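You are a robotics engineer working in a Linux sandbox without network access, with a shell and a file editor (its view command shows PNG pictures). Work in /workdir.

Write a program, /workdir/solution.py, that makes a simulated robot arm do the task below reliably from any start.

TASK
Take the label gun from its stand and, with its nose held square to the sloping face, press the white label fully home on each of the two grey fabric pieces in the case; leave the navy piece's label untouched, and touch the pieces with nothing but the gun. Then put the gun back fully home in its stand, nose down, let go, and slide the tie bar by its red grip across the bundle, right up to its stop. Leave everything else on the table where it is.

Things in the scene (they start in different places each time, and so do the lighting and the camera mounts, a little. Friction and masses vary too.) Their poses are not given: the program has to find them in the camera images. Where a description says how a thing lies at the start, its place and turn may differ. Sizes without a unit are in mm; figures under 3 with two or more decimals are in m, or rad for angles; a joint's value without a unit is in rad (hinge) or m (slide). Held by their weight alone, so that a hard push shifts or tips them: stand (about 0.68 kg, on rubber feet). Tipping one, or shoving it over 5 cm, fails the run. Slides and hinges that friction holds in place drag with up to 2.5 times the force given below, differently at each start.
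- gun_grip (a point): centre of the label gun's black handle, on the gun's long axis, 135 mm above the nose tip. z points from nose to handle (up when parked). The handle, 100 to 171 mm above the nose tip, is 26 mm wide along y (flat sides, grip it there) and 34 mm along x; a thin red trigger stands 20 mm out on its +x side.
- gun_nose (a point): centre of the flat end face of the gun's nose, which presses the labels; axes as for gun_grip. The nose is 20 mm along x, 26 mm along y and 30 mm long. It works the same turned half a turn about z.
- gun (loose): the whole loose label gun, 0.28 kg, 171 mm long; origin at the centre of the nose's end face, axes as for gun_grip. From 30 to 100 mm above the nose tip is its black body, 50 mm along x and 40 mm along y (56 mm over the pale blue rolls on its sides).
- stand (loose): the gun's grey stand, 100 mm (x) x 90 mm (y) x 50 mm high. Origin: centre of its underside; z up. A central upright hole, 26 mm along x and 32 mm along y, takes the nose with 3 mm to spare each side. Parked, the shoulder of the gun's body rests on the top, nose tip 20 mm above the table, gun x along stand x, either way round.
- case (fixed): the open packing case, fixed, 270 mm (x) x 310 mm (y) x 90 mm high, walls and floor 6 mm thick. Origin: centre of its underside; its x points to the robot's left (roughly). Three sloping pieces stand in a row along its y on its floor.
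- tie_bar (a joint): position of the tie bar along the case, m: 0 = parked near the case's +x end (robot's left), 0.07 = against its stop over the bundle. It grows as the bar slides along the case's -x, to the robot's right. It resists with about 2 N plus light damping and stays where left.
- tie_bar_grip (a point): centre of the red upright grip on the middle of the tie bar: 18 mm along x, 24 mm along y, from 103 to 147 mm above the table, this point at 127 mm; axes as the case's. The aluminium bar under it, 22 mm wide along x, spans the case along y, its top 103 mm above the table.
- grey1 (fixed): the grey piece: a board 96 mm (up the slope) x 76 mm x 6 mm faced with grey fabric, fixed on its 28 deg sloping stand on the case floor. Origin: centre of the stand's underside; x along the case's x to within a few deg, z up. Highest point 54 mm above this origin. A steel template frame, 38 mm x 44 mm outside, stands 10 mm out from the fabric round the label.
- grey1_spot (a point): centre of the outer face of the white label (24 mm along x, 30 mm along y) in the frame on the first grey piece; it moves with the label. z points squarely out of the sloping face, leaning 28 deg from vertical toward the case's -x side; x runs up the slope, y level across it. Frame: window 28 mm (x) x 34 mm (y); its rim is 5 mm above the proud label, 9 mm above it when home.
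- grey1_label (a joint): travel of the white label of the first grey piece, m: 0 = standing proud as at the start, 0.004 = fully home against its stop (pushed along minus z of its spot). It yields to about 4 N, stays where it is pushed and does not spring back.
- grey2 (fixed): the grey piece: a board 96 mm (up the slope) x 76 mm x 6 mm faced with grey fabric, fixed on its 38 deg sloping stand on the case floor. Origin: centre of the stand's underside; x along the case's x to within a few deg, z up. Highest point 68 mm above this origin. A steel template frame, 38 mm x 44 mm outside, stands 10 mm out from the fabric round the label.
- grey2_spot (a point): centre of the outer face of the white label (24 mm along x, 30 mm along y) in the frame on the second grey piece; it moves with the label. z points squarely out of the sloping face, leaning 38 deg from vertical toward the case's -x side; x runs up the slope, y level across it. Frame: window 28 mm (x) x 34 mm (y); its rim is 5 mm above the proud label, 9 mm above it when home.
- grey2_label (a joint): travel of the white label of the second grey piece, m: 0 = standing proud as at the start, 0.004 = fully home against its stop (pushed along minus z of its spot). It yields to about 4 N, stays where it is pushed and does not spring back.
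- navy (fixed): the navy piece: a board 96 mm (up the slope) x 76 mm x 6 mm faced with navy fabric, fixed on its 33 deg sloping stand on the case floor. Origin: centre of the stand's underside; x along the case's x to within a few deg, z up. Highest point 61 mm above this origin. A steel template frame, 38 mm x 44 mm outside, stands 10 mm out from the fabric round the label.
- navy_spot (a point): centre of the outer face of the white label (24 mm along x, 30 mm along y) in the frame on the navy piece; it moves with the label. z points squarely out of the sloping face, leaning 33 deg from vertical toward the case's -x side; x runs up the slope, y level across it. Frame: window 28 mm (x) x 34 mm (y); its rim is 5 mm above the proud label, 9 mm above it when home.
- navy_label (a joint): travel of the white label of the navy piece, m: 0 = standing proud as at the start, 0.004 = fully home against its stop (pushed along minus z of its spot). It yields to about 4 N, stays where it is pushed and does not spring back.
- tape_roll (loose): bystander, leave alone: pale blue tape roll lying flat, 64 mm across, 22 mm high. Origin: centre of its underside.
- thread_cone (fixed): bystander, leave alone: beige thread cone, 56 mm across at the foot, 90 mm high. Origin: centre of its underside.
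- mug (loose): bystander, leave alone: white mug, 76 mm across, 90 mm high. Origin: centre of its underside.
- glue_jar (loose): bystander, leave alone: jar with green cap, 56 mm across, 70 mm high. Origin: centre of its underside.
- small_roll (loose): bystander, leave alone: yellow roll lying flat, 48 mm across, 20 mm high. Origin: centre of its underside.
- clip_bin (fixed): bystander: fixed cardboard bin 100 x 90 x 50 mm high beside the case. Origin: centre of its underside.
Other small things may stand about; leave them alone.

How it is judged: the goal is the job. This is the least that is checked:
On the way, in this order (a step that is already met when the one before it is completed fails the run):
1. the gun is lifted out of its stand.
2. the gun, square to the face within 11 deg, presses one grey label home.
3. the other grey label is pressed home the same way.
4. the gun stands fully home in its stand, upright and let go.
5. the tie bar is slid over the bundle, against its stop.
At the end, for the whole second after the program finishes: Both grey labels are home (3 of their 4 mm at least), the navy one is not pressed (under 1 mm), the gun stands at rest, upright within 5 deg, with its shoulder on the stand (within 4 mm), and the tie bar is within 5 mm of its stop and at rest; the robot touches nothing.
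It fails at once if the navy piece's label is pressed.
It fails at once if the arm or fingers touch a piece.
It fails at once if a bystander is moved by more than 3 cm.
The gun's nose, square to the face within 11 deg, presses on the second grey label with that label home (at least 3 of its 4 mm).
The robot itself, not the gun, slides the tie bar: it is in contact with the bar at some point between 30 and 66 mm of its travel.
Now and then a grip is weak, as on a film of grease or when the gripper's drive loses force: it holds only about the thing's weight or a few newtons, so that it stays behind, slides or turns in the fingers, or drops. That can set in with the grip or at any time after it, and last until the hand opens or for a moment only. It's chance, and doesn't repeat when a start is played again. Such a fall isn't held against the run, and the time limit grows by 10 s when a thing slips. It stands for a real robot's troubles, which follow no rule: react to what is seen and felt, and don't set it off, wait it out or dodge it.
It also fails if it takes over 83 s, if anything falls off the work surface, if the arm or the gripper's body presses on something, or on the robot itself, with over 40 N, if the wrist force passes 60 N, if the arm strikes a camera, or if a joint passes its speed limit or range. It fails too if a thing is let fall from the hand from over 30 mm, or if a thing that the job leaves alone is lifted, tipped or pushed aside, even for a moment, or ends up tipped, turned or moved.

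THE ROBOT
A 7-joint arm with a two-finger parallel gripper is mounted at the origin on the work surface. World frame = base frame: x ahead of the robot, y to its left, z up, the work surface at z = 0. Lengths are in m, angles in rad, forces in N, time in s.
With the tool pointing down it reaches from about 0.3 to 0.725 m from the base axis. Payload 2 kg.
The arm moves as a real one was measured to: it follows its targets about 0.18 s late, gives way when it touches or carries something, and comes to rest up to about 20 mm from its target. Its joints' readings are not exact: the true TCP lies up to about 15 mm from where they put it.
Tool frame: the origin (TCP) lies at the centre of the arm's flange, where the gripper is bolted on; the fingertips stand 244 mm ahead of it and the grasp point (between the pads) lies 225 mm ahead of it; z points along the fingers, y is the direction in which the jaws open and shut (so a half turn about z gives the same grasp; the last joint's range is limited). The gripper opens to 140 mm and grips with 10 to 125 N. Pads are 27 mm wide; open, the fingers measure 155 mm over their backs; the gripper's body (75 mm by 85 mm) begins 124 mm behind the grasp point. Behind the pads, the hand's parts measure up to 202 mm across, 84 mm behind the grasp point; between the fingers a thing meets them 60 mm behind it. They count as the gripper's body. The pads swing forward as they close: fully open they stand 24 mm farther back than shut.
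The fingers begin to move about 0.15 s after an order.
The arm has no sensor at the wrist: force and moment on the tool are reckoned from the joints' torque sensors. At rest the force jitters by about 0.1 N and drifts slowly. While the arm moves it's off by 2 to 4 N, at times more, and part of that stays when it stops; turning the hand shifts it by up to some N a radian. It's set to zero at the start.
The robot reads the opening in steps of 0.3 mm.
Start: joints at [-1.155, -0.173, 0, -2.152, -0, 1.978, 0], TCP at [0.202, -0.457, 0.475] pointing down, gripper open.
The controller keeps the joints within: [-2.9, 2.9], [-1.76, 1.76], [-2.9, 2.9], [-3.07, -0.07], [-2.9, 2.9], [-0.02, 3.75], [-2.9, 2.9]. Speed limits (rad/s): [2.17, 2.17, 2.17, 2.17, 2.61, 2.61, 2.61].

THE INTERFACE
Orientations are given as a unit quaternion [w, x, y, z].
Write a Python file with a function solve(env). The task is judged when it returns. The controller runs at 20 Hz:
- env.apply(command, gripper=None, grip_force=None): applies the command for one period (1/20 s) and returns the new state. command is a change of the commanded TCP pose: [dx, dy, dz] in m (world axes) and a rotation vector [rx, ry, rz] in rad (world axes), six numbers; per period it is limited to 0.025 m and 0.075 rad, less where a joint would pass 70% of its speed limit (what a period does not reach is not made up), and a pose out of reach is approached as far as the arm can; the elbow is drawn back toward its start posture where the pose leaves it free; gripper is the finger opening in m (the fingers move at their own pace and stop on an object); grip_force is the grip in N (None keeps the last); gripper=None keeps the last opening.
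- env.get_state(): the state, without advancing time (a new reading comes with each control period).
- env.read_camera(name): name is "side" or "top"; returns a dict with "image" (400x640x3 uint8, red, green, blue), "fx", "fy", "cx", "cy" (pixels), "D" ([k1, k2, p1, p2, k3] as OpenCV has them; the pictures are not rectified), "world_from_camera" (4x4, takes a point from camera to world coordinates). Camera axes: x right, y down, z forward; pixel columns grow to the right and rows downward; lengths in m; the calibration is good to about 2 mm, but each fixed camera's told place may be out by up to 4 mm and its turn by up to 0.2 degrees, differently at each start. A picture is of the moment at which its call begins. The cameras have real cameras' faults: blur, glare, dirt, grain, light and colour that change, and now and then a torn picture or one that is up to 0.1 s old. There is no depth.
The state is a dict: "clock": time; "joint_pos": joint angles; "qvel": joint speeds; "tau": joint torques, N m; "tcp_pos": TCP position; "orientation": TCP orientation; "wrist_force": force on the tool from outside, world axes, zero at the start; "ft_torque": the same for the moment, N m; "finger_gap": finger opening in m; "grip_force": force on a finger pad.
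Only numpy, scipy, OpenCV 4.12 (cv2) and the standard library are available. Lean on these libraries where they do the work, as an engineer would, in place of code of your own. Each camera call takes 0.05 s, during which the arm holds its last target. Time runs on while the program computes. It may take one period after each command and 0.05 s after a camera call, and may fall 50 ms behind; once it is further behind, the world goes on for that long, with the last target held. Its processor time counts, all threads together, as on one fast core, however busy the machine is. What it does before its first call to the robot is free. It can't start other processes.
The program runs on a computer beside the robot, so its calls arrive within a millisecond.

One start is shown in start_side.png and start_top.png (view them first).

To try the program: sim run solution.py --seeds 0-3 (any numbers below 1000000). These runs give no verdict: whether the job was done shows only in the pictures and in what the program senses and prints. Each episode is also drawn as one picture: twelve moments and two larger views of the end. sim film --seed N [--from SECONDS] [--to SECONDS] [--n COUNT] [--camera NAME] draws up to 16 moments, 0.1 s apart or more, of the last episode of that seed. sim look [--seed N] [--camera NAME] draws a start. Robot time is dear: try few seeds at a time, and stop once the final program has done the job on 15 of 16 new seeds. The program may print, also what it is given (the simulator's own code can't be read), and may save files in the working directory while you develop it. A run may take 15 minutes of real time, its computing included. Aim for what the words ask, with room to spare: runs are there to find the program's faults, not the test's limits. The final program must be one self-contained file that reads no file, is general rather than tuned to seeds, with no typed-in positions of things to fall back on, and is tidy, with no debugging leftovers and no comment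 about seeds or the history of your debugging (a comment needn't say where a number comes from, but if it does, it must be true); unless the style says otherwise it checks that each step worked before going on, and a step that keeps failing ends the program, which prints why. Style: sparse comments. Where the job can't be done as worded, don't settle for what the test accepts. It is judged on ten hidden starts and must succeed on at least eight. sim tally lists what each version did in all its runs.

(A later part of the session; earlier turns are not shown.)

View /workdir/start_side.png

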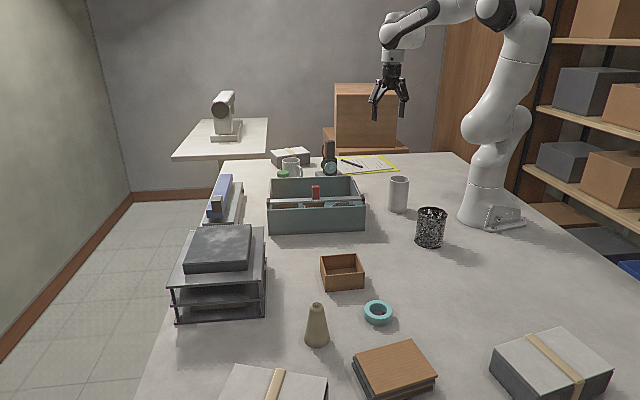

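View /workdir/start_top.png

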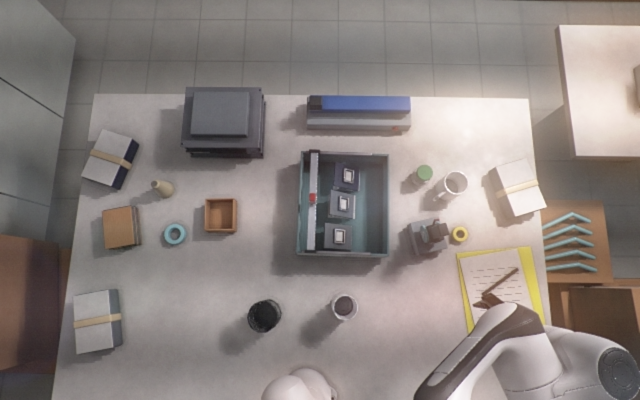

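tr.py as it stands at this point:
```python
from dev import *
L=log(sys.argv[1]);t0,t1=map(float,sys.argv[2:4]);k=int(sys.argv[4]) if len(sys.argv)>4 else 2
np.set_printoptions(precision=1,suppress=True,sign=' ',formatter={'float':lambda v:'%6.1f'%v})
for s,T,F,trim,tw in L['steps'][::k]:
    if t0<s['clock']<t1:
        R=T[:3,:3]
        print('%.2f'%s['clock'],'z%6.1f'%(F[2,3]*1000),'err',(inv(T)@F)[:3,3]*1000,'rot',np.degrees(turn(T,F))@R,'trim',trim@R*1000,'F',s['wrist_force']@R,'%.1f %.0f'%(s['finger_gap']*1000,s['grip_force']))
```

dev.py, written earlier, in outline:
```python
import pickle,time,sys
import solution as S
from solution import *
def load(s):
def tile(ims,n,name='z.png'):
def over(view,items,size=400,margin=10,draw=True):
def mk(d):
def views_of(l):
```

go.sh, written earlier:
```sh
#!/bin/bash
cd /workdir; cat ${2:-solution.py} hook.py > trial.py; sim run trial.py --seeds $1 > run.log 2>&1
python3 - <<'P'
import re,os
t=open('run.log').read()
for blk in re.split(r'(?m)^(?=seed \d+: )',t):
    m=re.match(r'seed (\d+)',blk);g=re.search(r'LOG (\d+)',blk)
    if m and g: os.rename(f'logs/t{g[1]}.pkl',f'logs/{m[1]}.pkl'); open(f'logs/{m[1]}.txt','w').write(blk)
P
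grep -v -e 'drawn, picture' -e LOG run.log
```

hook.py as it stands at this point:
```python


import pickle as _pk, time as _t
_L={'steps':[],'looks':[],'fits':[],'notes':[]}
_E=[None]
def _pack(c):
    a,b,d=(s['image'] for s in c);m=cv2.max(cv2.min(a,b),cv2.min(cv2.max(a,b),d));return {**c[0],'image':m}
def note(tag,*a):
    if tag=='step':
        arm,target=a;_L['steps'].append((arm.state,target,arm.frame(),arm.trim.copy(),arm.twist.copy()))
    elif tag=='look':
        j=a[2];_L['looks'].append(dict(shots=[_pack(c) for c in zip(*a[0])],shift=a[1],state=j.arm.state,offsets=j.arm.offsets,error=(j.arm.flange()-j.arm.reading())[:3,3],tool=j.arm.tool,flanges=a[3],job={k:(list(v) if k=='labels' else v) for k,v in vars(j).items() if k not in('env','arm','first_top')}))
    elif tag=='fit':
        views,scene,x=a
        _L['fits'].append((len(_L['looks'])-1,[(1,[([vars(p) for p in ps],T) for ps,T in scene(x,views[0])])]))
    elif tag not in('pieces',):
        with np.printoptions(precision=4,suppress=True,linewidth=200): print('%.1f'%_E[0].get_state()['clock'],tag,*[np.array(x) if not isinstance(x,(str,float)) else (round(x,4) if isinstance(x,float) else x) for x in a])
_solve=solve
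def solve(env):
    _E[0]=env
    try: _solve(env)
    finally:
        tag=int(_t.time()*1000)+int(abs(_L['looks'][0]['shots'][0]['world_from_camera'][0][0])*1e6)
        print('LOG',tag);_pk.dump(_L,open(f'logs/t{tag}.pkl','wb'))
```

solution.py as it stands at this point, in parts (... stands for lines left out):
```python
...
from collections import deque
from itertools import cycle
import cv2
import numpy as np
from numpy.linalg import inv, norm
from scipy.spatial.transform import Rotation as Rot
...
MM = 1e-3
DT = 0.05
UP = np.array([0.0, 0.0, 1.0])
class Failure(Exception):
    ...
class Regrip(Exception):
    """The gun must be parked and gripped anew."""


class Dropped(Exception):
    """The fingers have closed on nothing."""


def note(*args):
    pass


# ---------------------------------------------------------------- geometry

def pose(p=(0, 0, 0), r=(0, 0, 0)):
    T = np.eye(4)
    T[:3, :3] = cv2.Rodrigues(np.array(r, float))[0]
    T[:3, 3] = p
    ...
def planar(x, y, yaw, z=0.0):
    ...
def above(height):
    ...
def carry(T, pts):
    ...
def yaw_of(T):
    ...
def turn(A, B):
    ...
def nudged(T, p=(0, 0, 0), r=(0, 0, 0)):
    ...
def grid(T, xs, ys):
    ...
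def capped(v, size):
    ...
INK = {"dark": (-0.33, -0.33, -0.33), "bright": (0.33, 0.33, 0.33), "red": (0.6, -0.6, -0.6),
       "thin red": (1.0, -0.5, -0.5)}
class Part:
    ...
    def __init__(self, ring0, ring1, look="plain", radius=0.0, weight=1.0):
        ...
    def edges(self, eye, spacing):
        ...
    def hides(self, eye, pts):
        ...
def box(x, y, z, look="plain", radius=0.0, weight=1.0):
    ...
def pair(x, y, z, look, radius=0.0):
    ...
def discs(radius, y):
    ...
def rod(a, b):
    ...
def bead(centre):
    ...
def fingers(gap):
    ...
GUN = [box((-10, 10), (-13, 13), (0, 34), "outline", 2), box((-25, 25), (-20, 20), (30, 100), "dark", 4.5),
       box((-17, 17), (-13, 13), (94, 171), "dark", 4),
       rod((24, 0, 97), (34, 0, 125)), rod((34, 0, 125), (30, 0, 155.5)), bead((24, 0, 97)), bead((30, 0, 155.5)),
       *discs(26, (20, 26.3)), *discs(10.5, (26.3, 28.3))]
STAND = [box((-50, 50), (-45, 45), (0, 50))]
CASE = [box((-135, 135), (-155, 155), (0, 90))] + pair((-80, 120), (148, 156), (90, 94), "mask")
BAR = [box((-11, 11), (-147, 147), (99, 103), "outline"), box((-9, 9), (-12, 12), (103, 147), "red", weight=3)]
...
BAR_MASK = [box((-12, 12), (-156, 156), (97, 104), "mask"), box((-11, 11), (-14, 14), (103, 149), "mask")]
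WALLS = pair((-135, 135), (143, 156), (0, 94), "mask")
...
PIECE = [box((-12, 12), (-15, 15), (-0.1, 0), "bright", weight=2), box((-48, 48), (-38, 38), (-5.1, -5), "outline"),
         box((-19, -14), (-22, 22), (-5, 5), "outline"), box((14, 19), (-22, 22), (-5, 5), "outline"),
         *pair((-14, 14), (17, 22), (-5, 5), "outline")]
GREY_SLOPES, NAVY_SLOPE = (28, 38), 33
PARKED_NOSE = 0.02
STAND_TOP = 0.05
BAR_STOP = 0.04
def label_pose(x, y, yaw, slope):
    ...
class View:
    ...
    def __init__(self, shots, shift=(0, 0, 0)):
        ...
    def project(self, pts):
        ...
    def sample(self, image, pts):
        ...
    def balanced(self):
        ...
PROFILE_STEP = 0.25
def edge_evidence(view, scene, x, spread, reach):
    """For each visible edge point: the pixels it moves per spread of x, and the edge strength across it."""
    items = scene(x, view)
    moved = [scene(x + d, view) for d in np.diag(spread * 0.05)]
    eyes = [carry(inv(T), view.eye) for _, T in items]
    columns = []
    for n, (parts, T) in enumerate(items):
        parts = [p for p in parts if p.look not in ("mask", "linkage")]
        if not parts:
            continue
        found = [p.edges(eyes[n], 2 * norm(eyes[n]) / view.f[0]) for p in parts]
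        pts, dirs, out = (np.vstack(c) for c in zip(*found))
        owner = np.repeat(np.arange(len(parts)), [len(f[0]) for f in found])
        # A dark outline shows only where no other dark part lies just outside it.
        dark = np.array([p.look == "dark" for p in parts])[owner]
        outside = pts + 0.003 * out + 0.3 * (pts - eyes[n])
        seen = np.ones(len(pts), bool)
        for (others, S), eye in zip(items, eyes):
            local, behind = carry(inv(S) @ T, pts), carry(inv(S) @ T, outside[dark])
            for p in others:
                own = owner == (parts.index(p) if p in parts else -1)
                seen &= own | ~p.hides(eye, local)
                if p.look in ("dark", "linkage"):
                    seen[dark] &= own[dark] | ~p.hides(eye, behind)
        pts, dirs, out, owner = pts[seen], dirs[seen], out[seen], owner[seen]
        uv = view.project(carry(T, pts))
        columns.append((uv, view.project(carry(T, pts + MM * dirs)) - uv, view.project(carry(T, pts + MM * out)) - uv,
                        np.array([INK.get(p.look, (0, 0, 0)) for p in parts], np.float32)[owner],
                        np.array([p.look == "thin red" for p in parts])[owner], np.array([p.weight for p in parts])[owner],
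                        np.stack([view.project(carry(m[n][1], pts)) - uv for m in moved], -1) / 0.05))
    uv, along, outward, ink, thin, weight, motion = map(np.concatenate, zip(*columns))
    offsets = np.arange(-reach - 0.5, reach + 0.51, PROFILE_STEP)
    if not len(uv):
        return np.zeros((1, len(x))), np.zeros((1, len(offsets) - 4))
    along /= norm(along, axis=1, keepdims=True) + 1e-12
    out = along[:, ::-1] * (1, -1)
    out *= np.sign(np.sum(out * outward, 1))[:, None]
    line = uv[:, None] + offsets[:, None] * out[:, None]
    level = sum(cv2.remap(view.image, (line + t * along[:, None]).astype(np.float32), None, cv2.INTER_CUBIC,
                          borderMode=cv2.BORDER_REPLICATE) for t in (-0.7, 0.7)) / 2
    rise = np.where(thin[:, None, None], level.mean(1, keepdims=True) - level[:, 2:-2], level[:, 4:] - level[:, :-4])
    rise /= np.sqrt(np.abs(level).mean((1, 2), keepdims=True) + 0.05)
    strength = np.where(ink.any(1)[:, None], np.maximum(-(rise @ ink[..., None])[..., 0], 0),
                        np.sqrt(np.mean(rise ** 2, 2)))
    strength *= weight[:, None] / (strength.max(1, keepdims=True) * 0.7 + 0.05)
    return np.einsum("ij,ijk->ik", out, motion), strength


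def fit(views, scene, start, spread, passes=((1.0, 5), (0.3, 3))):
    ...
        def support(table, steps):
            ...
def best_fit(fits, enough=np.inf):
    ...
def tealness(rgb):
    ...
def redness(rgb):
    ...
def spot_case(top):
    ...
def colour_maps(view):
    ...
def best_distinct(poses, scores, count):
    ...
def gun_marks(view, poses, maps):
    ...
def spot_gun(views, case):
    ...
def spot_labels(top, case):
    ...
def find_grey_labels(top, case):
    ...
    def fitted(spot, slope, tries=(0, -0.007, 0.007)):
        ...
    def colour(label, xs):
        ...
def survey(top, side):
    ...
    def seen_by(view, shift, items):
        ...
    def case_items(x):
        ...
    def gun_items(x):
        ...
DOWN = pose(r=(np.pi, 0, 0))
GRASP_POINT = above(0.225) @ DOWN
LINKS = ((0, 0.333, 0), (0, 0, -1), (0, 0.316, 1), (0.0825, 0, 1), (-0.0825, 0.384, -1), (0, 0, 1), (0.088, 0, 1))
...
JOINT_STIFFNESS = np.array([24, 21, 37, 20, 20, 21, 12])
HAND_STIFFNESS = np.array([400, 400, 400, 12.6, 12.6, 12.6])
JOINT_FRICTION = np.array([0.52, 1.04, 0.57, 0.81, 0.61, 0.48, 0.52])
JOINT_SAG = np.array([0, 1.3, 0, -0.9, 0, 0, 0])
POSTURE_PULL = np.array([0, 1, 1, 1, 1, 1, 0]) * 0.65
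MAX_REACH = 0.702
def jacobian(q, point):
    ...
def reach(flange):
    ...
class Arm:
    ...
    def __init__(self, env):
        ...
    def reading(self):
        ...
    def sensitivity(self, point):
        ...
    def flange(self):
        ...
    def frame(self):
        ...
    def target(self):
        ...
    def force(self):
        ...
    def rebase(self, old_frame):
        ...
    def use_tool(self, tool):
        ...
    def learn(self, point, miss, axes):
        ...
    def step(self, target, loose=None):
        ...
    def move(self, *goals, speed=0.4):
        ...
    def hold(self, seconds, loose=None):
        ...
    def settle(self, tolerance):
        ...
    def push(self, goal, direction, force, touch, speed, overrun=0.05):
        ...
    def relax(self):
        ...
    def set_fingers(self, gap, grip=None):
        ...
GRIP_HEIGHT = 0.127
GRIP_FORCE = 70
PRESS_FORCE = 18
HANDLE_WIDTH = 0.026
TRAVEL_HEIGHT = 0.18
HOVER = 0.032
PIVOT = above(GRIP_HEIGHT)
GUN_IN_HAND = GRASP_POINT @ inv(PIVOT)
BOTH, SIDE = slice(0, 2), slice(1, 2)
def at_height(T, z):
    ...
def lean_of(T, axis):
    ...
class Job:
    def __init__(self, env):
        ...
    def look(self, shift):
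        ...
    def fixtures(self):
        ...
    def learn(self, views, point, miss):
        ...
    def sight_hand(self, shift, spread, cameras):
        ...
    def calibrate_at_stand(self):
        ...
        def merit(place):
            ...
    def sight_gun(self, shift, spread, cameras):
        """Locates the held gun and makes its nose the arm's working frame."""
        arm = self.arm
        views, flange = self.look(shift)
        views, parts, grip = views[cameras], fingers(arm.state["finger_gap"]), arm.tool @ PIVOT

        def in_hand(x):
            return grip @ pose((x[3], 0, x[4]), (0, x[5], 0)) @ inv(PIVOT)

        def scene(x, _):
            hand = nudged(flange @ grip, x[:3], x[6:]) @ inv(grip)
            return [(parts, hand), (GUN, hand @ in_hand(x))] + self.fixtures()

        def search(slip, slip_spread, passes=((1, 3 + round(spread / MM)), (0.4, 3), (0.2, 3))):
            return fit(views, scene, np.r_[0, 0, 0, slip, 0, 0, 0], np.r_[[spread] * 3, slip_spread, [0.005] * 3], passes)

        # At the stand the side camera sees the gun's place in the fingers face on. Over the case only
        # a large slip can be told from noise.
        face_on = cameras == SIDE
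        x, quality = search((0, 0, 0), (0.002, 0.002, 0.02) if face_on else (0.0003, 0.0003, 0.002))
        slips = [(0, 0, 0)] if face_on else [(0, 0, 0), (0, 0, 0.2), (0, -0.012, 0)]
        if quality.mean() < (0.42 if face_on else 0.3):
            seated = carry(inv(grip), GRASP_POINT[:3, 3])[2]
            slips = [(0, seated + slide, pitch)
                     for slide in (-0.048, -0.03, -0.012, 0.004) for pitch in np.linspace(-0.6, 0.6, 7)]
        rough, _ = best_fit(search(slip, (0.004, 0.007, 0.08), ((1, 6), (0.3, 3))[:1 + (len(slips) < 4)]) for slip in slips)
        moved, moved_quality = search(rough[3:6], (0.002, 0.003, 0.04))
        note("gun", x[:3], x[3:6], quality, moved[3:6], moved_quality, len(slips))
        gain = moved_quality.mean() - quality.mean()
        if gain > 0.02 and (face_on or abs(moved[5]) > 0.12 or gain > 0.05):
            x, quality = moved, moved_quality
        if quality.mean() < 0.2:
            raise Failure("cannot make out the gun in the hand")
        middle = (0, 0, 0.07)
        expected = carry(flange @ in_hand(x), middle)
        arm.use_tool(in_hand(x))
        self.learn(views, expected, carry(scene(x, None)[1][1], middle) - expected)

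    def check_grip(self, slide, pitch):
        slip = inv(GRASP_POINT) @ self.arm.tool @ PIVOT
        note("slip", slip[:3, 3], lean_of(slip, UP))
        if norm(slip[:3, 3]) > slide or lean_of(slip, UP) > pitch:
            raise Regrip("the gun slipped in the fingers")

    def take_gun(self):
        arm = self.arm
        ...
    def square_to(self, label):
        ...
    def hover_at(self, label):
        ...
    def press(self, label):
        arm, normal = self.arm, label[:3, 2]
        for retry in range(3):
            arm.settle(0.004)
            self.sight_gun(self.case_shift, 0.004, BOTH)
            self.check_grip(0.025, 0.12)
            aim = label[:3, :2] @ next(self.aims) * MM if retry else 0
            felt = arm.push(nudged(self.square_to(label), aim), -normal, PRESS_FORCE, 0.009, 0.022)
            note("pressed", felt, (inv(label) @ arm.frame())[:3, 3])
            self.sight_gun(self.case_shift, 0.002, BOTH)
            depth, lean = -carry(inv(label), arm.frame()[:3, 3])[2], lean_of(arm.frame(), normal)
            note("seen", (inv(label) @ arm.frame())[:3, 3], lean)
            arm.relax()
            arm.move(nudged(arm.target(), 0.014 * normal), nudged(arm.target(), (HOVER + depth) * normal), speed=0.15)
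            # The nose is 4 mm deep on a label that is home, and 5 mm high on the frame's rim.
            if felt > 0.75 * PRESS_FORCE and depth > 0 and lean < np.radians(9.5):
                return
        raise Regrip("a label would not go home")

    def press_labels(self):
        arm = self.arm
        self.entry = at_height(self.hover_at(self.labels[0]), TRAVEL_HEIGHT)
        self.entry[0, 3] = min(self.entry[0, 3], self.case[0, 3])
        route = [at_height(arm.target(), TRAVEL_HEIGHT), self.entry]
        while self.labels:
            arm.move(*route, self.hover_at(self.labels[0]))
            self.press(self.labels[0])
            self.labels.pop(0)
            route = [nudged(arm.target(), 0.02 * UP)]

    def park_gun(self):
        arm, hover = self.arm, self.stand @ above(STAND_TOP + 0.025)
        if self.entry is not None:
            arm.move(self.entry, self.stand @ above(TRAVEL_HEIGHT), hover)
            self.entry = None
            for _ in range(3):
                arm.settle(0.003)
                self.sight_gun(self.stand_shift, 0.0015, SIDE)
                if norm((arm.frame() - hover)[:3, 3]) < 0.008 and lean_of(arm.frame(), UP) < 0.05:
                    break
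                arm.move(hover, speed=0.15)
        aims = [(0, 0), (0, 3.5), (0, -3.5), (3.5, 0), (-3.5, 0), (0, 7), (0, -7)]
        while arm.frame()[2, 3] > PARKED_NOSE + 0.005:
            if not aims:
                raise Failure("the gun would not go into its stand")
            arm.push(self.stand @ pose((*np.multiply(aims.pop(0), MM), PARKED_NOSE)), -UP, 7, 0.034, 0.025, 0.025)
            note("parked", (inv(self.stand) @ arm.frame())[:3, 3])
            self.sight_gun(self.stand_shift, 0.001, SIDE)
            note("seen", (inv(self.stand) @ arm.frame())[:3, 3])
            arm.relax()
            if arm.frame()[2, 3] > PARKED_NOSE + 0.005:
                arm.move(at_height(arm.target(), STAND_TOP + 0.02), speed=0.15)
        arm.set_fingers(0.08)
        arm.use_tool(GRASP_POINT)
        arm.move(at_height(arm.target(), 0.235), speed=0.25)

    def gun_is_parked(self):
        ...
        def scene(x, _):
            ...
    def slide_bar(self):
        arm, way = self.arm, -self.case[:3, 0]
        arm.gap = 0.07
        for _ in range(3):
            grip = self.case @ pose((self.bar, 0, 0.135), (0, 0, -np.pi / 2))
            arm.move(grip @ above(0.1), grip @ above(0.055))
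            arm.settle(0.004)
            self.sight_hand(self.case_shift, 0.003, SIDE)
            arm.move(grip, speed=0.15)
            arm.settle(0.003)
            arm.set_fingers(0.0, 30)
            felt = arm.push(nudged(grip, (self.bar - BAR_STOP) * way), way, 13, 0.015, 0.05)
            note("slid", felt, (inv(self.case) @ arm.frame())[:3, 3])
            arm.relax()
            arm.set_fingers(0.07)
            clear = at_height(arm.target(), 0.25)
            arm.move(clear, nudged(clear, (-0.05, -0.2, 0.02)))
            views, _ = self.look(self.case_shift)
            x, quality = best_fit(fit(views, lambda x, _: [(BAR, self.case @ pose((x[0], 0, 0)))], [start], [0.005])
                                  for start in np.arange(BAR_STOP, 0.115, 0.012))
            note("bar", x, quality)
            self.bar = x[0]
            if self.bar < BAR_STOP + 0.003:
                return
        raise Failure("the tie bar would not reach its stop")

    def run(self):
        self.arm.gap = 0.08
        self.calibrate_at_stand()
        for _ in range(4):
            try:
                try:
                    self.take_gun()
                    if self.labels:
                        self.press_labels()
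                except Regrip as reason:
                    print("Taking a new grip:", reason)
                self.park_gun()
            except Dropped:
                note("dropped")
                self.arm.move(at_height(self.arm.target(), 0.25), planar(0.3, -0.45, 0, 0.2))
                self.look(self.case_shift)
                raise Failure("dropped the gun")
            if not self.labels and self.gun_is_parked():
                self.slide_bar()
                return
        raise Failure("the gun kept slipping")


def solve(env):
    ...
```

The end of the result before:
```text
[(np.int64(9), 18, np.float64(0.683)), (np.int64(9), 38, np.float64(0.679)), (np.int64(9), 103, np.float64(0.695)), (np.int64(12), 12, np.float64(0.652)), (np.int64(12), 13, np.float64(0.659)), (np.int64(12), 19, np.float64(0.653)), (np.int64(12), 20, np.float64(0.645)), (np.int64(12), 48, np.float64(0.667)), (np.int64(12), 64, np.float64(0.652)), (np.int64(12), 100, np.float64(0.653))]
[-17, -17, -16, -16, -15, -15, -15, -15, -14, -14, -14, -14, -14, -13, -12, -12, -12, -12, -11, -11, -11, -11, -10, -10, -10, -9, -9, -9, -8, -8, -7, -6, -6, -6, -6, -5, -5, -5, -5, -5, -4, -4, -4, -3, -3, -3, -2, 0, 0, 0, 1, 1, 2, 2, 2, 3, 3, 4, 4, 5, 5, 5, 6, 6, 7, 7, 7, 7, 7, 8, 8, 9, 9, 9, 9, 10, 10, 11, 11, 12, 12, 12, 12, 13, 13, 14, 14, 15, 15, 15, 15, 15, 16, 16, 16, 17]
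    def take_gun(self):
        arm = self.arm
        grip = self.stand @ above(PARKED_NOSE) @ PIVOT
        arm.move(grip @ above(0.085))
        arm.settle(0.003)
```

```bash
cd /workdir && export OMP_NUM_THREADS=1 OPENBLAS_NUM_THREADS=1; python3 tr.py 106 8.6 10.6 1; python3 - <<'E'
from dev import *
import glob
for f in sorted(glob.glob('logs/*.pkl')):
    L=pickle.load(open(f,'rb'))
    if not isinstance(L,dict) or 'steps' not in L: continue
    g=np.array([(s[0]['clock'],s[0]['finger_gap'],s[0]['grip_force']) for s in L['steps']])
    m=(np.abs(g[:,1]-.0255)<.0012)
    if m.sum()>20: print(f,m.sum(),np.percentile(g[m,2],(1,5,50,99)).round(1),(g[m,2]<40).sum())
E
```

```text
8.61 z 147.7 err [  -0.5   -0.3    0.7] rot [  -0.0    0.4   -0.4] trim [  -0.1    0.2    3.4] F [  -2.4   -2.0    0.5] 80.1 0
8.66 z 147.7 err [  -0.3   -0.4    0.7] rot [  -0.0    0.3   -0.4] trim [  -0.0    0.3    3.3] F [  -2.6   -1.5    0.6] 80.1 0
8.71 z 147.7 err [  -0.2   -0.3    0.7] rot [  -0.0    0.3   -0.4] trim [   0.1    0.4    3.1] F [  -3.0   -1.0    1.0] 80.1 0
8.76 z 147.7 err [  -0.0   -0.3    0.7] rot [  -0.1    0.3   -0.4] trim [   0.1    0.4    3.0] F [  -2.6   -1.7    0.6] 80.1 0
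8.81 z 147.7 err [   0.0   -0.3    0.7] rot [  -0.1    0.2   -0.4] trim [   0.1    0.5    2.8] F [  -3.0   -2.3    0.7] 80.1 0
8.86 z 147.6 err [   0.1   -0.3    0.6] rot [  -0.1    0.2   -0.4] trim [   0.1    0.5    2.8] F [  -3.4   -2.2    0.9] 80.1 0
8.91 z 147.6 err [   0.1   -0.3    0.6] rot [  -0.1    0.2   -0.4] trim [   0.1    0.5    2.8] F [  -3.3   -2.4    0.3] 80.1 0
8.96 z 147.6 err [   0.1   -0.3    0.6] rot [  -0.1    0.2   -0.4] trim [   0.1    0.5    2.8] F [  -2.8   -2.2    0.2] 80.1 0
9.01 z 147.5 err [   0.2   -0.5    0.5] rot [  -0.2    0.2   -0.4] trim [   0.1    0.5    2.8] F [  -2.8   -1.9    0.1] 70.0 0
9.06 z 147.5 err [   0.2   -0.6    0.5] rot [  -0.2    0.2   -0.4] trim [   0.1    0.5    2.8] F [  -3.2   -2.6    0.7] 57.8 0
9.11 z 147.4 err [   0.3   -0.7    0.4] rot [  -0.2    0.2   -0.4] trim [   0.1    0.5    2.8] F [  -3.3   -2.1    0.6] 45.2 0
9.16 z 147.4 err [   0.3   -0.8    0.4] rot [  -0.2    0.2   -0.4] trim [   0.1    0.5    2.8] F [  -3.0   -1.6    1.2] 32.6 0
9.21 z 147.6 err [   0.5   -0.7    0.6] rot [  -0.2    0.1   -0.4] trim [   0.1    0.5    2.8] F [  -3.0   -2.7    0.8] 25.4 68
9.26 z 147.6 err [   0.5   -0.8    0.6] rot [  -0.3    0.1   -0.4] trim [   0.1    0.5    2.8] F [  -2.9   -1.9    1.4] 25.4 68
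9.31 z 147.6 err [   0.5   -0.7    0.6] rot [  -0.3    0.1   -0.4] trim [   0.1    0.5    2.8] F [  -3.0   -1.6    2.0] 25.4 68
9.36 z  20.6 err [   0.2   -1.4   -0.2] rot [  -0.3    0.1   -0.4] trim [   0.1    0.8    2.7] F [  -2.8   -2.0    2.5] 25.4 68
9.41 z  20.6 err [   0.2   -1.3   -2.1] rot [  -0.3    0.1   -0.3] trim [   0.0    1.1    2.6] F [  -2.9   -1.9    1.9] 25.4 68
9.46 z  20.6 err [   0.2   -1.2   -5.1] rot [  -0.3    0.1   -0.3] trim [  -0.0    1.4    2.4] F [  -2.7   -2.6    0.9] 25.4 68
9.51 z  20.7 err [   0.2   -1.1   -8.8] rot [  -0.3    0.0   -0.2] trim [  -0.1    1.7    2.3] F [  -2.2   -2.3   -1.4] 25.4 68
9.56 z  20.9 err [   0.0   -1.0  -13.1] rot [  -0.3    0.1   -0.2] trim [  -0.1    1.9    2.3] F [  -2.3   -1.7   -3.0] 25.4 68
9.61 z  21.5 err [  -0.5   -1.0  -17.3] rot [  -0.3    0.1   -0.2] trim [  -0.2    2.2    2.4] F [  -1.5   -1.2   -3.7] 25.4 69
9.66 z  23.2 err [  -1.1   -1.1  -20.5] rot [  -0.4    0.2   -0.2] trim [  -0.1    2.4    2.8] F [  -0.6   -1.5   -4.2] 25.4 70
9.71 z  26.3 err [  -1.6   -1.1  -22.4] rot [  -0.4    0.3   -0.1] trim [   0.0    2.6    3.4] F [  -1.5   -1.6   -4.2] 25.7 31
9.76 z  31.1 err [  -1.4   -1.0  -22.2] rot [  -0.4    0.4   -0.1] trim [   0.3    2.9    4.2] F [  -1.4   -1.2   -3.8] 25.7 24
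9.81 z  36.6 err [  -1.3   -0.8  -20.9] rot [  -0.4    0.4   -0.1] trim [   0.4    3.1    4.9] F [  -0.9   -1.7   -3.5] 24.8 72
9.86 z  42.8 err [  -0.9   -0.6  -18.1] rot [  -0.4    0.4   -0.1] trim [   0.6    3.3    5.6] F [  -2.5   -0.9   -2.5] 24.8 72
9.91 z  49.1 err [  -0.4   -0.2  -14.4] rot [  -0.4    0.4   -0.1] trim [   0.8    3.5    6.2] F [  -0.8   -1.3   -2.4] 24.8 72
9.96 z  55.0 err [   0.2    0.1   -9.8] rot [  -0.4    0.3   -0.2] trim [   0.8    3.6    6.5] F [  -0.9   -2.2   -2.4] 24.8 72
10.01 z  60.0 err [   0.5    0.3   -5.0] rot [  -0.3    0.2   -0.2] trim [   0.8    3.6    6.6] F [  -1.1   -1.6   -1.4] 24.8 72
10.06 z  63.6 err [   0.9    0.6   -1.4] rot [  -0.3    0.1   -0.2] trim [   0.7    3.6    6.5] F [  -0.6   -1.5   -2.1] 24.8 72
10.11 z  65.8 err [   1.6    1.0    0.8] rot [  -0.2   -0.1   -0.2] trim [   0.5    3.5    6.1] F [  -1.4   -2.0   -1.9] 24.8 72
10.16 z  66.8 err [   2.0    1.1    1.8] rot [  -0.2   -0.2   -0.2] trim [   0.1    3.3    5.8] F [  -0.6   -2.3   -1.2] 24.8 72
10.21 z  66.8 err [   2.0    1.0    1.9] rot [  -0.2   -0.2   -0.2] trim [  -0.3    3.0    5.3] F [  -0.4   -1.7   -2.0] 24.8 72
10.26 z  66.3 err [   1.5    0.6    1.3] rot [  -0.2   -0.2   -0.2] trim [  -0.8    2.8    4.9] F [  -1.9   -2.0   -2.3] 24.8 72
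logs/0.pkl 431 [68.2 68.2 68.4 70.2] 0
logs/100.pkl 409 [68.  68.  68.3 70.8] 0
logs/101.pkl 458 [68.1 68.2 71.6 73.5] 0
logs/102.pkl 448 [67.4 67.5 72.2 74.3] 1
logs/104.pkl 443 [68.3 68.4 68.5 70.5] 0
logs/105.pkl 444 [68.  68.1 68.3 70. ] 0
logs/106.pkl 457 [67.7 72.1 72.2 74.6] 2
logs/107.pkl 447 [68.2 68.2 68.3 70.1] 0
logs/17.pkl 438 [68.9 69.  69.1 71.8] 0
logs/24.pkl 462 [68.2 68.2 68.3 70.7] 0
logs/29.pkl 450 [68.  68.1 68.3 70.8] 0
logs/37.pkl 460 [68.  68.  68.2 70.4] 0
logs/6.pkl 446 [67.7 67.7 67.8 69.1] 0
logs/65.pkl 445 [68.1 68.2 68.3 70.3] 0
logs/9.pkl 423 [68.6 68.6 68.8 71.2] 0
<stdin>:4: DeprecationWarning: Pickle, copy, and deepcopy support will be removed from itertools in Python 3.14.
```

```bash
cd /workdir && export OMP_NUM_THREADS=1 OPENBLAS_NUM_THREADS=1; cp solution.py solution_notes.py; python3 tr.py 102 8.9 34 1 | awk '$NF<60' | head; python3 - <<'E'
import re
s=open('solution.py').read()
def rep(a,b):
    global s
    assert s.count(a)==1,(s.count(a),a)
    s=s.replace(a,b)
rep('''def note(*args):
    pass


''','')
s=re.sub(r'(?m)^ *(if lean: )?note\(.*\n','',s)
rep('''        columns.append((uv, view.project(carry(T, pts + MM * dirs)) - uv, view.project(carry(T, pts + MM * out)) - uv,
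                        np.array([INK.get(p.look, (0, 0, 0)) for p in parts], np.float32)[owner],
                        np.array([p.look == "thin red" for p in parts])[owner], np.array([p.weight for p in parts])[owner],
''','''        columns.append((uv, view.project(carry(T, pts + MM * dirs)) - uv, view.project(carry(T, pts + MM * out)) - uv,
                        np.array([INK.get(p.look, (0, 0, 0)) for p in parts], np.float32)[owner],
                        np.array([p.look == "thin red" for p in parts])[owner],
                        np.array([p.weight for p in parts])[owner],
''')
rep('''            return fit(views, scene, np.r_[0, 0, 0, slip, 0, 0, 0], np.r_[[spread] * 3, slip_spread, [0.005] * 3], passes)
''','''            spreads = np.r_[[spread] * 3, slip_spread, [0.005] * 3]
            return fit(views, scene, np.r_[0, 0, 0, slip, 0, 0, 0], spreads, passes)
''')
rep('''        rough, _ = best_fit(search(slip, (0.004, 0.007, 0.08), ((1, 6), (0.3, 3))[:1 + (len(slips) < 4)]) for slip in slips)
''','''        quick = [(1, 6)] if len(slips) > 3 else [(1, 6), (0.3, 3)]
        rough, _ = best_fit(search(slip, (0.004, 0.007, 0.08), quick) for slip in slips)
''')
rep("felt = arm.push(nudged(grip, (self.bar","arm.push(nudged(grip, (self.bar")
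rep("x, quality = best_fit(fit(views, lambda x, _: [(BAR","x, quality = best_fit(fit(views, lambda x, _: [(BAR")
rep('''            self.bar = x[0]
            if self.bar < BAR_STOP + 0.003:
                return
''','''            if quality.mean() < 0.25:
                raise Failure("cannot make out the tie bar")
            self.bar = x[0]
            if self.bar < BAR_STOP + 0.003:
                print(f"Tie bar at its stop ({(self.bar - BAR_STOP) / MM:+.1f} mm).")
                return
''')
rep('''lean < np.radians(9.5):
                return
''','''lean < np.radians(9.5):
                print(f"Label home: {felt:.0f} N, {depth / MM:.1f} mm deep, {np.degrees(lean):.1f} deg off square.")
                return
            print(f"Press not confirmed: {felt:.0f} N, {depth / MM:.1f} mm deep, {np.degrees(lean):.1f} deg off square.")
''')
open('solution.py','w').write(s)
E
sed -n '/^GRIP_HEIGHT/,$p' solution.py | head -30; awk 'length>120{print FILENAME": "FNR}' solution.py
```

```text
10.57 z  80.5 err [  -2.0   -0.7  -43.7] rot [  -0.5    0.5   -0.4] trim [  -0.5    3.6    4.3] F [  -0.3    1.2   -3.3] 25.7 26
33.95 z  20.9 err [   0.3    0.6    0.6] rot [  -0.0   -0.1    0.6] trim [   5.7    6.4    6.9] F [   0.6   -0.1   -0.6] 35.2 0
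GRIP_HEIGHT = 0.127
GRIP_FORCE = 70
PRESS_FORCE = 18
HANDLE_WIDTH = 0.026
TRAVEL_HEIGHT = 0.18
HOVER = 0.032
PIVOT = above(GRIP_HEIGHT)
GUN_IN_HAND = GRASP_POINT @ inv(PIVOT)
BOTH, SIDE = slice(0, 2), slice(1, 2)


def at_height(T, z):
    return nudged(T, (z - T[2, 3]) * UP)


def lean_of(T, axis):
    return np.arccos(np.clip(T[:3, 2] @ axis, -1, 1))


class Job:
    def __init__(self, env):
        self.env, self.arm = env, Arm(env)
        (self.first_top, side), _ = self.look(np.zeros(3))
        self.case, self.bar, self.stand, self.case_shift, self.stand_shift = survey(self.first_top, side)
        self.labels = sorted(find_grey_labels(self.first_top, self.case), key=lambda label: label[0, 3])
        self.aims = cycle(((-4, 0), (4, 0), (0, 4.5), (0, -4.5)))
        self.entry = None

    def look(self, shift):
        """Both cameras' views, and the flange's pose as they were taken."""
solution.py: 850
```

```bash
cd /workdir && python3 - <<'E'
s=open('solution.py').read()
def rep(a,b):
    global s
    assert s.count(a)==1,(s.count(a),a)
    s=s.replace(a,b)
a=s.index("            # The nose is 4 mm deep");b=s.index('        raise Regrip("a label would')
rep(s[a:b],'''            # The nose is 4 mm deep on a label that is home, and 5 mm high on the frame's rim.
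            home = felt > 0.75 * PRESS_FORCE and depth > 0 and lean < np.radians(9.5)
            print("Label home:" if home else "Press not confirmed:",
                  f"{felt:.0f} N, {depth / MM:.1f} mm deep, {np.degrees(lean):.1f} deg off square")
            if home:
                return
''')
rep('''print(f"Tie bar at its stop ({(self.bar - BAR_STOP) / MM:+.1f} mm).")''','''print(f"Tie bar at its stop: {(self.bar - BAR_STOP) / MM:.1f} mm to go")''')
rep('''            raise Regrip("the gun slipped in the fingers")
''','''            raise Regrip("the gun slipped in the fingers")
        if self.arm.state["grip_force"] < GRIP_FORCE / 3:
            raise Regrip("the grip has lost its force")
''')
rep('''        arm.set_fingers(0.08)
        arm.use_tool(GRASP_POINT)
        arm.move(at_height(arm.target(), 0.235), speed=0.25)
''','''
    def let_go(self):
        arm = self.arm
        arm.set_fingers(OPEN)
        arm.use_tool(GRASP_POINT)
        arm.move(at_height(arm.target(), max(0.235, arm.target()[2, 3])), speed=0.25)
        self.entry = None
''')
rep('''    def press_labels(self):
        arm = self.arm
''','''    def press_labels(self):
        arm = self.arm
''')
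rep("HANDLE_WIDTH = 0.026\n","HANDLE_WIDTH = 0.026\nOPEN = 0.08\n")
rep(s[s.index("    def run(self):"):s.index("def solve")],'''    def use_gun(self):
        try:
            self.take_gun()
            if self.labels:
                self.press_labels()
        except Regrip as reason:
            print("Parking the gun for a new grip:", reason)
        self.park_gun()

    def run(self):
        self.arm.gap = OPEN
        self.calibrate_at_stand()
        for _ in range(4):
            try:
                self.use_gun()
                dropped = False
            except Dropped:
                print("The gun left the fingers")
                dropped = True
            self.let_go()
            parked = self.gun_is_parked()
            if dropped and not parked:
                raise Failure("the gun fell outside its stand")
            if parked and not self.labels:
                print("Gun parked")
                self.slide_bar()
                return
        raise Failure("four grips on the gun did not get the labels home and the gun parked")


''')
rep('''            arm.move(self.entry, self.stand @ above(TRAVEL_HEIGHT), hover)
            self.entry = None
''','''            arm.move(self.entry, self.stand @ above(TRAVEL_HEIGHT), hover)
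''')
open('solution.py','w').write(s)
E
cat > hook.py <<'E'


import pickle as _pk, time as _t
_L={'steps':[],'looks':[],'fits':[]}
_E=[None]
def _say(tag,*a):
    with np.printoptions(precision=4,suppress=True,linewidth=200): print('%.1f'%_E[0].get_state()['clock'],tag,*a)
_step=Arm.step
def _s(self,target,loose=None):
    try: _step(self,target,loose)
    finally: _L['steps'].append((self.state,target,self.frame(),self.trim.copy(),self.twist.copy()))
Arm.step=_s
_vi=View.__init__
def _v(self,shots,shift=(0,0,0)):
    _vi(self,shots,shift);self.shot={**shots[0],'image':(self.image*255+.5).astype(np.uint8)}
View.__init__=_v
_look=Job.look
def _l(j,shift):
    v,f=_look(j,shift)
    _L['looks'].append(dict(shots=[x.shot for x in v],shift=shift,state=j.arm.state,tool=j.arm.tool,job={k:(list(x) if k=='labels' else x) for k,x in vars(j).items() if k not in('env','arm','first_top','aims')}))
    return v,f
Job.look=_l
_fit=fit
def fit(views,scene,*a,**k):
    x,q=_fit(views,scene,*a,**k)
    _L['fits'].append((len(_L['looks'])-1,[(1,[([vars(p) for p in ps],T) for ps,T in scene(x,views[0])])]));_L['q']=q
    return x,q
_sg=Job.sight_gun
def _g(j,*a):
    _sg(j,*a);s=inv(GRASP_POINT)@j.arm.tool@PIVOT
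    _say('gun',s[:3,3],round(lean_of(s,UP),3),_L['q'],'nose',j.arm.frame()[:3,3],'grip',round(j.arm.state['grip_force']))
Job.sight_gun=_g
_solve=solve
def solve(env):
    _E[0]=env
    try: _solve(_wrap(env) if '_wrap' in globals() else env)
    finally:
        tag=int(_t.time()*1000)+int(abs(_L['looks'][0]['shots'][0]['world_from_camera'][0][0])*1e6)
        print('LOG',tag);_pk.dump(_L,open(f'logs/t{tag}.pkl','wb'))
E
cat > inject.py <<'E'


class _wrap:
    """Test only: eases the fingers open to imitate a weak grip."""
    def __init__(s,env): s.env=env;s.t0=None;s.done=False;s.g=None;s.mode=MODE;s.n=0
    def __getattr__(s,k): return getattr(s.env,k)
    def apply(s,c,gripper=None,grip_force=None):
        st=s.env.get_state()
        if s.t0 is None and st['grip_force']>50 and st['finger_gap']<.03: s.t0=st['clock']
        if s.t0 is not None and not s.done:
            t=st['clock']-s.t0
            if gripper>0.05: s.done=True
            elif s.mode=='stay' and t>0.2: gripper=0.027
            elif s.mode=='ease' and t>WHEN:
                if s.g is None: s.g=0.0245
                if st['grip_force']>4 and s.n==0: s.g+=0.00004 if st['grip_force']>10 else 0.00001
                else: s.n+=1
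                print('%.2f %.5f %.1f'%(t,s.g,st['grip_force'])) if s.n<6 else 0
                gripper=s.g
                if s.n>LONG: s.done=True
            elif s.mode=='pulse' and t>WHEN:
                s.n+=1;gripper=0.0275
                if s.n>=LONG: s.done=True
        return s.env.apply(c,gripper=gripper,grip_force=grip_force)
E
(cat solution.py inject.py; echo "MODE='stay'") > inj.py; ./go.sh 103 inj.py | cut -c1-170
(cat solution.py inject.py; echo "MODE='ease';WHEN=4.5;LONG=12") > inj.py; ./go.sh 104 inj.py | cut -c1-170
```

```text
seed 103: ran (55.62 s, 1.62 s of it while the program computed)
  peaks (forces smoothed over 0.04 s; joint_speed as a share of its limit): {'wrist_N': 21.48, 'joint_speed': 0.56}
  printed:
    9.0 gun [-0.0004 -0.     -0.0438] 0.004 [0.5742] nose [ 0.6028 -0.3758  0.0198] grip 0
    Parking the gun for a new grip: the gun slipped in the fingers
    14.5 gun [ 0.0007 -0.     -0.0013] 0.004 [0.6621] nose [ 0.604  -0.3752  0.0633] grip 68
    18.8 gun [ 0.0007 -0.     -0.0013] 0.004 [0.4243 0.448 ] nose [ 0.5205 -0.1011  0.0708] grip 68
    22.8 gun [ 0.0007 -0.     -0.0013] 0.004 [0.4364 0.3875] nose [ 0.5168 -0.0831  0.0378] grip 70
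    Label home: 19 N, 4.9 mm deep, 0.6 deg off square
    25.9 gun [ 0.0006 -0.     -0.0013] 0.004 [0.4615 0.4128] nose [ 0.6076 -0.103   0.0712] grip 68
    29.9 gun [ 0.0006 -0.     -0.0014] 0.003 [0.4106 0.4608] nose [ 0.6068 -0.0806  0.0448] grip 70
    Label home: 19 N, 4.7 mm deep, 1.7 deg off square
    34.8 gun [ 0.0006 -0.     -0.0015] 0.005 [0.6314] nose [ 0.604  -0.3759  0.0745] grip 68
    37.1 gun [ 0.0012 -0.     -0.0013] 0.006 [0.5807] nose [ 0.6056 -0.3751  0.0483] grip 69
    39.7 gun [ 0.0012 -0.     -0.0008] 0.013 [0.5555] nose [ 0.604  -0.3714  0.049 ] grip 69
    43.3 gun [ 0.0013  0.     -0.0008] 0.012 [0.5681] nose [ 0.6059 -0.3788  0.0195] grip 69
    Gun parked
    Tie bar at its stop: -2.0 mm to go
1 run
seed 104: ran (65.89 s, 1.84 s of it while the program computed)
  peaks (forces smoothed over 0.04 s; joint_speed as a share of its limit): {'wrist_N': 19.12, 'joint_speed': 0.66}
  printed:
    8.1 gun [ 0.0013 -0.      0.0006] 0.009 [0.6685] nose [ 0.4874 -0.3271  0.0646] grip 69
    4.50 0.02454 68.4
    4.55 0.02458 68.4
    4.60 0.02462 68.5
    4.65 0.02466 68.5
    4.70 0.02470 68.4
    4.75 0.02474 68.4
    4.80 0.02478 68.4
    4.85 0.02482 68.4
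    4.90 0.02486 68.4
    4.95 0.02490 66.9
    5.00 0.02494 64.7
    12.3 gun [ 0.0013 -0.      0.0005] 0.009 [0.292  0.4719] nose [ 0.4818 -0.0197  0.0705] grip 56
    5.52 0.02498 56.2
    5.57 0.02502 56.2
    5.62 0.02506 56.2
    5.67 0.02510 56.2
    5.72 0.02514 54.1
    5.77 0.02518 51.9
    5.82 0.02522 49.8
    5.87 0.02526 47.6
    5.92 0.02530 45.5
    5.97 0.02534 43.4
    6.02 0.02538 41.2
    6.07 0.02542 39.0
    6.12 0.02546 36.9
    6.17 0.02550 34.7
    6.22 0.02554 32.6
    6.27 0.02558 30.4
    6.32 0.02562 28.2
    6.37 0.02566 26.0
    6.42 0.02570 23.8
    6.47 0.02574 21.6
    6.52 0.02578 19.4
    6.57 0.02582 17.2
    6.62 0.02586 15.2
    6.67 0.02590 13.1
    6.72 0.02594 11.1
    6.77 0.02595 9.2
    6.82 0.02596 7.2
    6.87 0.02597 5.2
    6.92 0.02597 3.0
    6.97 0.02597 2.9
    7.02 0.02597 2.2
    7.07 0.02597 2.0
    7.12 0.02597 2.2
    15.6 gun [-0.0066 -0.      0.0001] 0.128 [0.2832 0.5045] nose [ 0.4827 -0.0255  0.0352] grip 69
    Press not confirmed: 17 N, -3.7 mm deep, 6.9 deg off square
    17.1 gun [-0.0066 -0.      0.    ] 0.128 [0.2398 0.4012] nose [ 0.4804 -0.0367  0.0598] grip 68
    Parking the gun for a new grip: the gun slipped in the fingers
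    21.1 gun [-0.0039 -0.     -0.0004] 0.134 [0.6403] nose [ 0.4904 -0.3267  0.0757] grip 68
    24.4 gun [-0.0034  0.     -0.0001] 0.142 [0.6154] nose [ 0.4895 -0.3278  0.0212] grip 69
    30.2 gun [ 0.002  -0.      0.0005] 0.016 [0.5982] nose [ 0.4895 -0.3268  0.0657] grip 68
    34.3 gun [ 0.0019 -0.      0.0004] 0.016 [0.2795 0.439 ] nose [ 0.4818 -0.0208  0.0701] grip 68
    38.1 gun [0.0019 0.     0.0004] 0.016 [0.2706 0.5344] nose [ 0.4847 -0.0013  0.0371] grip 71
    Label home: 20 N, 6.1 mm deep, 0.2 deg off square
    41.3 gun [0.0018 0.     0.0004] 0.016 [0.3624 0.5457] nose [ 0.665  -0.0544  0.0717] grip 68
    45.6 gun [ 0.0018 -0.      0.0004] 0.016 [0.3232 0.5762] nose [ 0.6676 -0.0311  0.0436] grip 71
    Label home: 19 N, 5.5 mm deep, 1.3 deg off square
    50.4 gun [ 0.0025 -0.      0.0004] 0.017 [0.6734] nose [ 0.4887 -0.3268  0.076 ] grip 68
    53.6 gun [0.001  0.     0.0002] 0.014 [0.605] nose [ 0.4894 -0.3278  0.0205] grip 69
    Gun parked
    Tie bar at its stop: -3.0 mm to go
1 run
```

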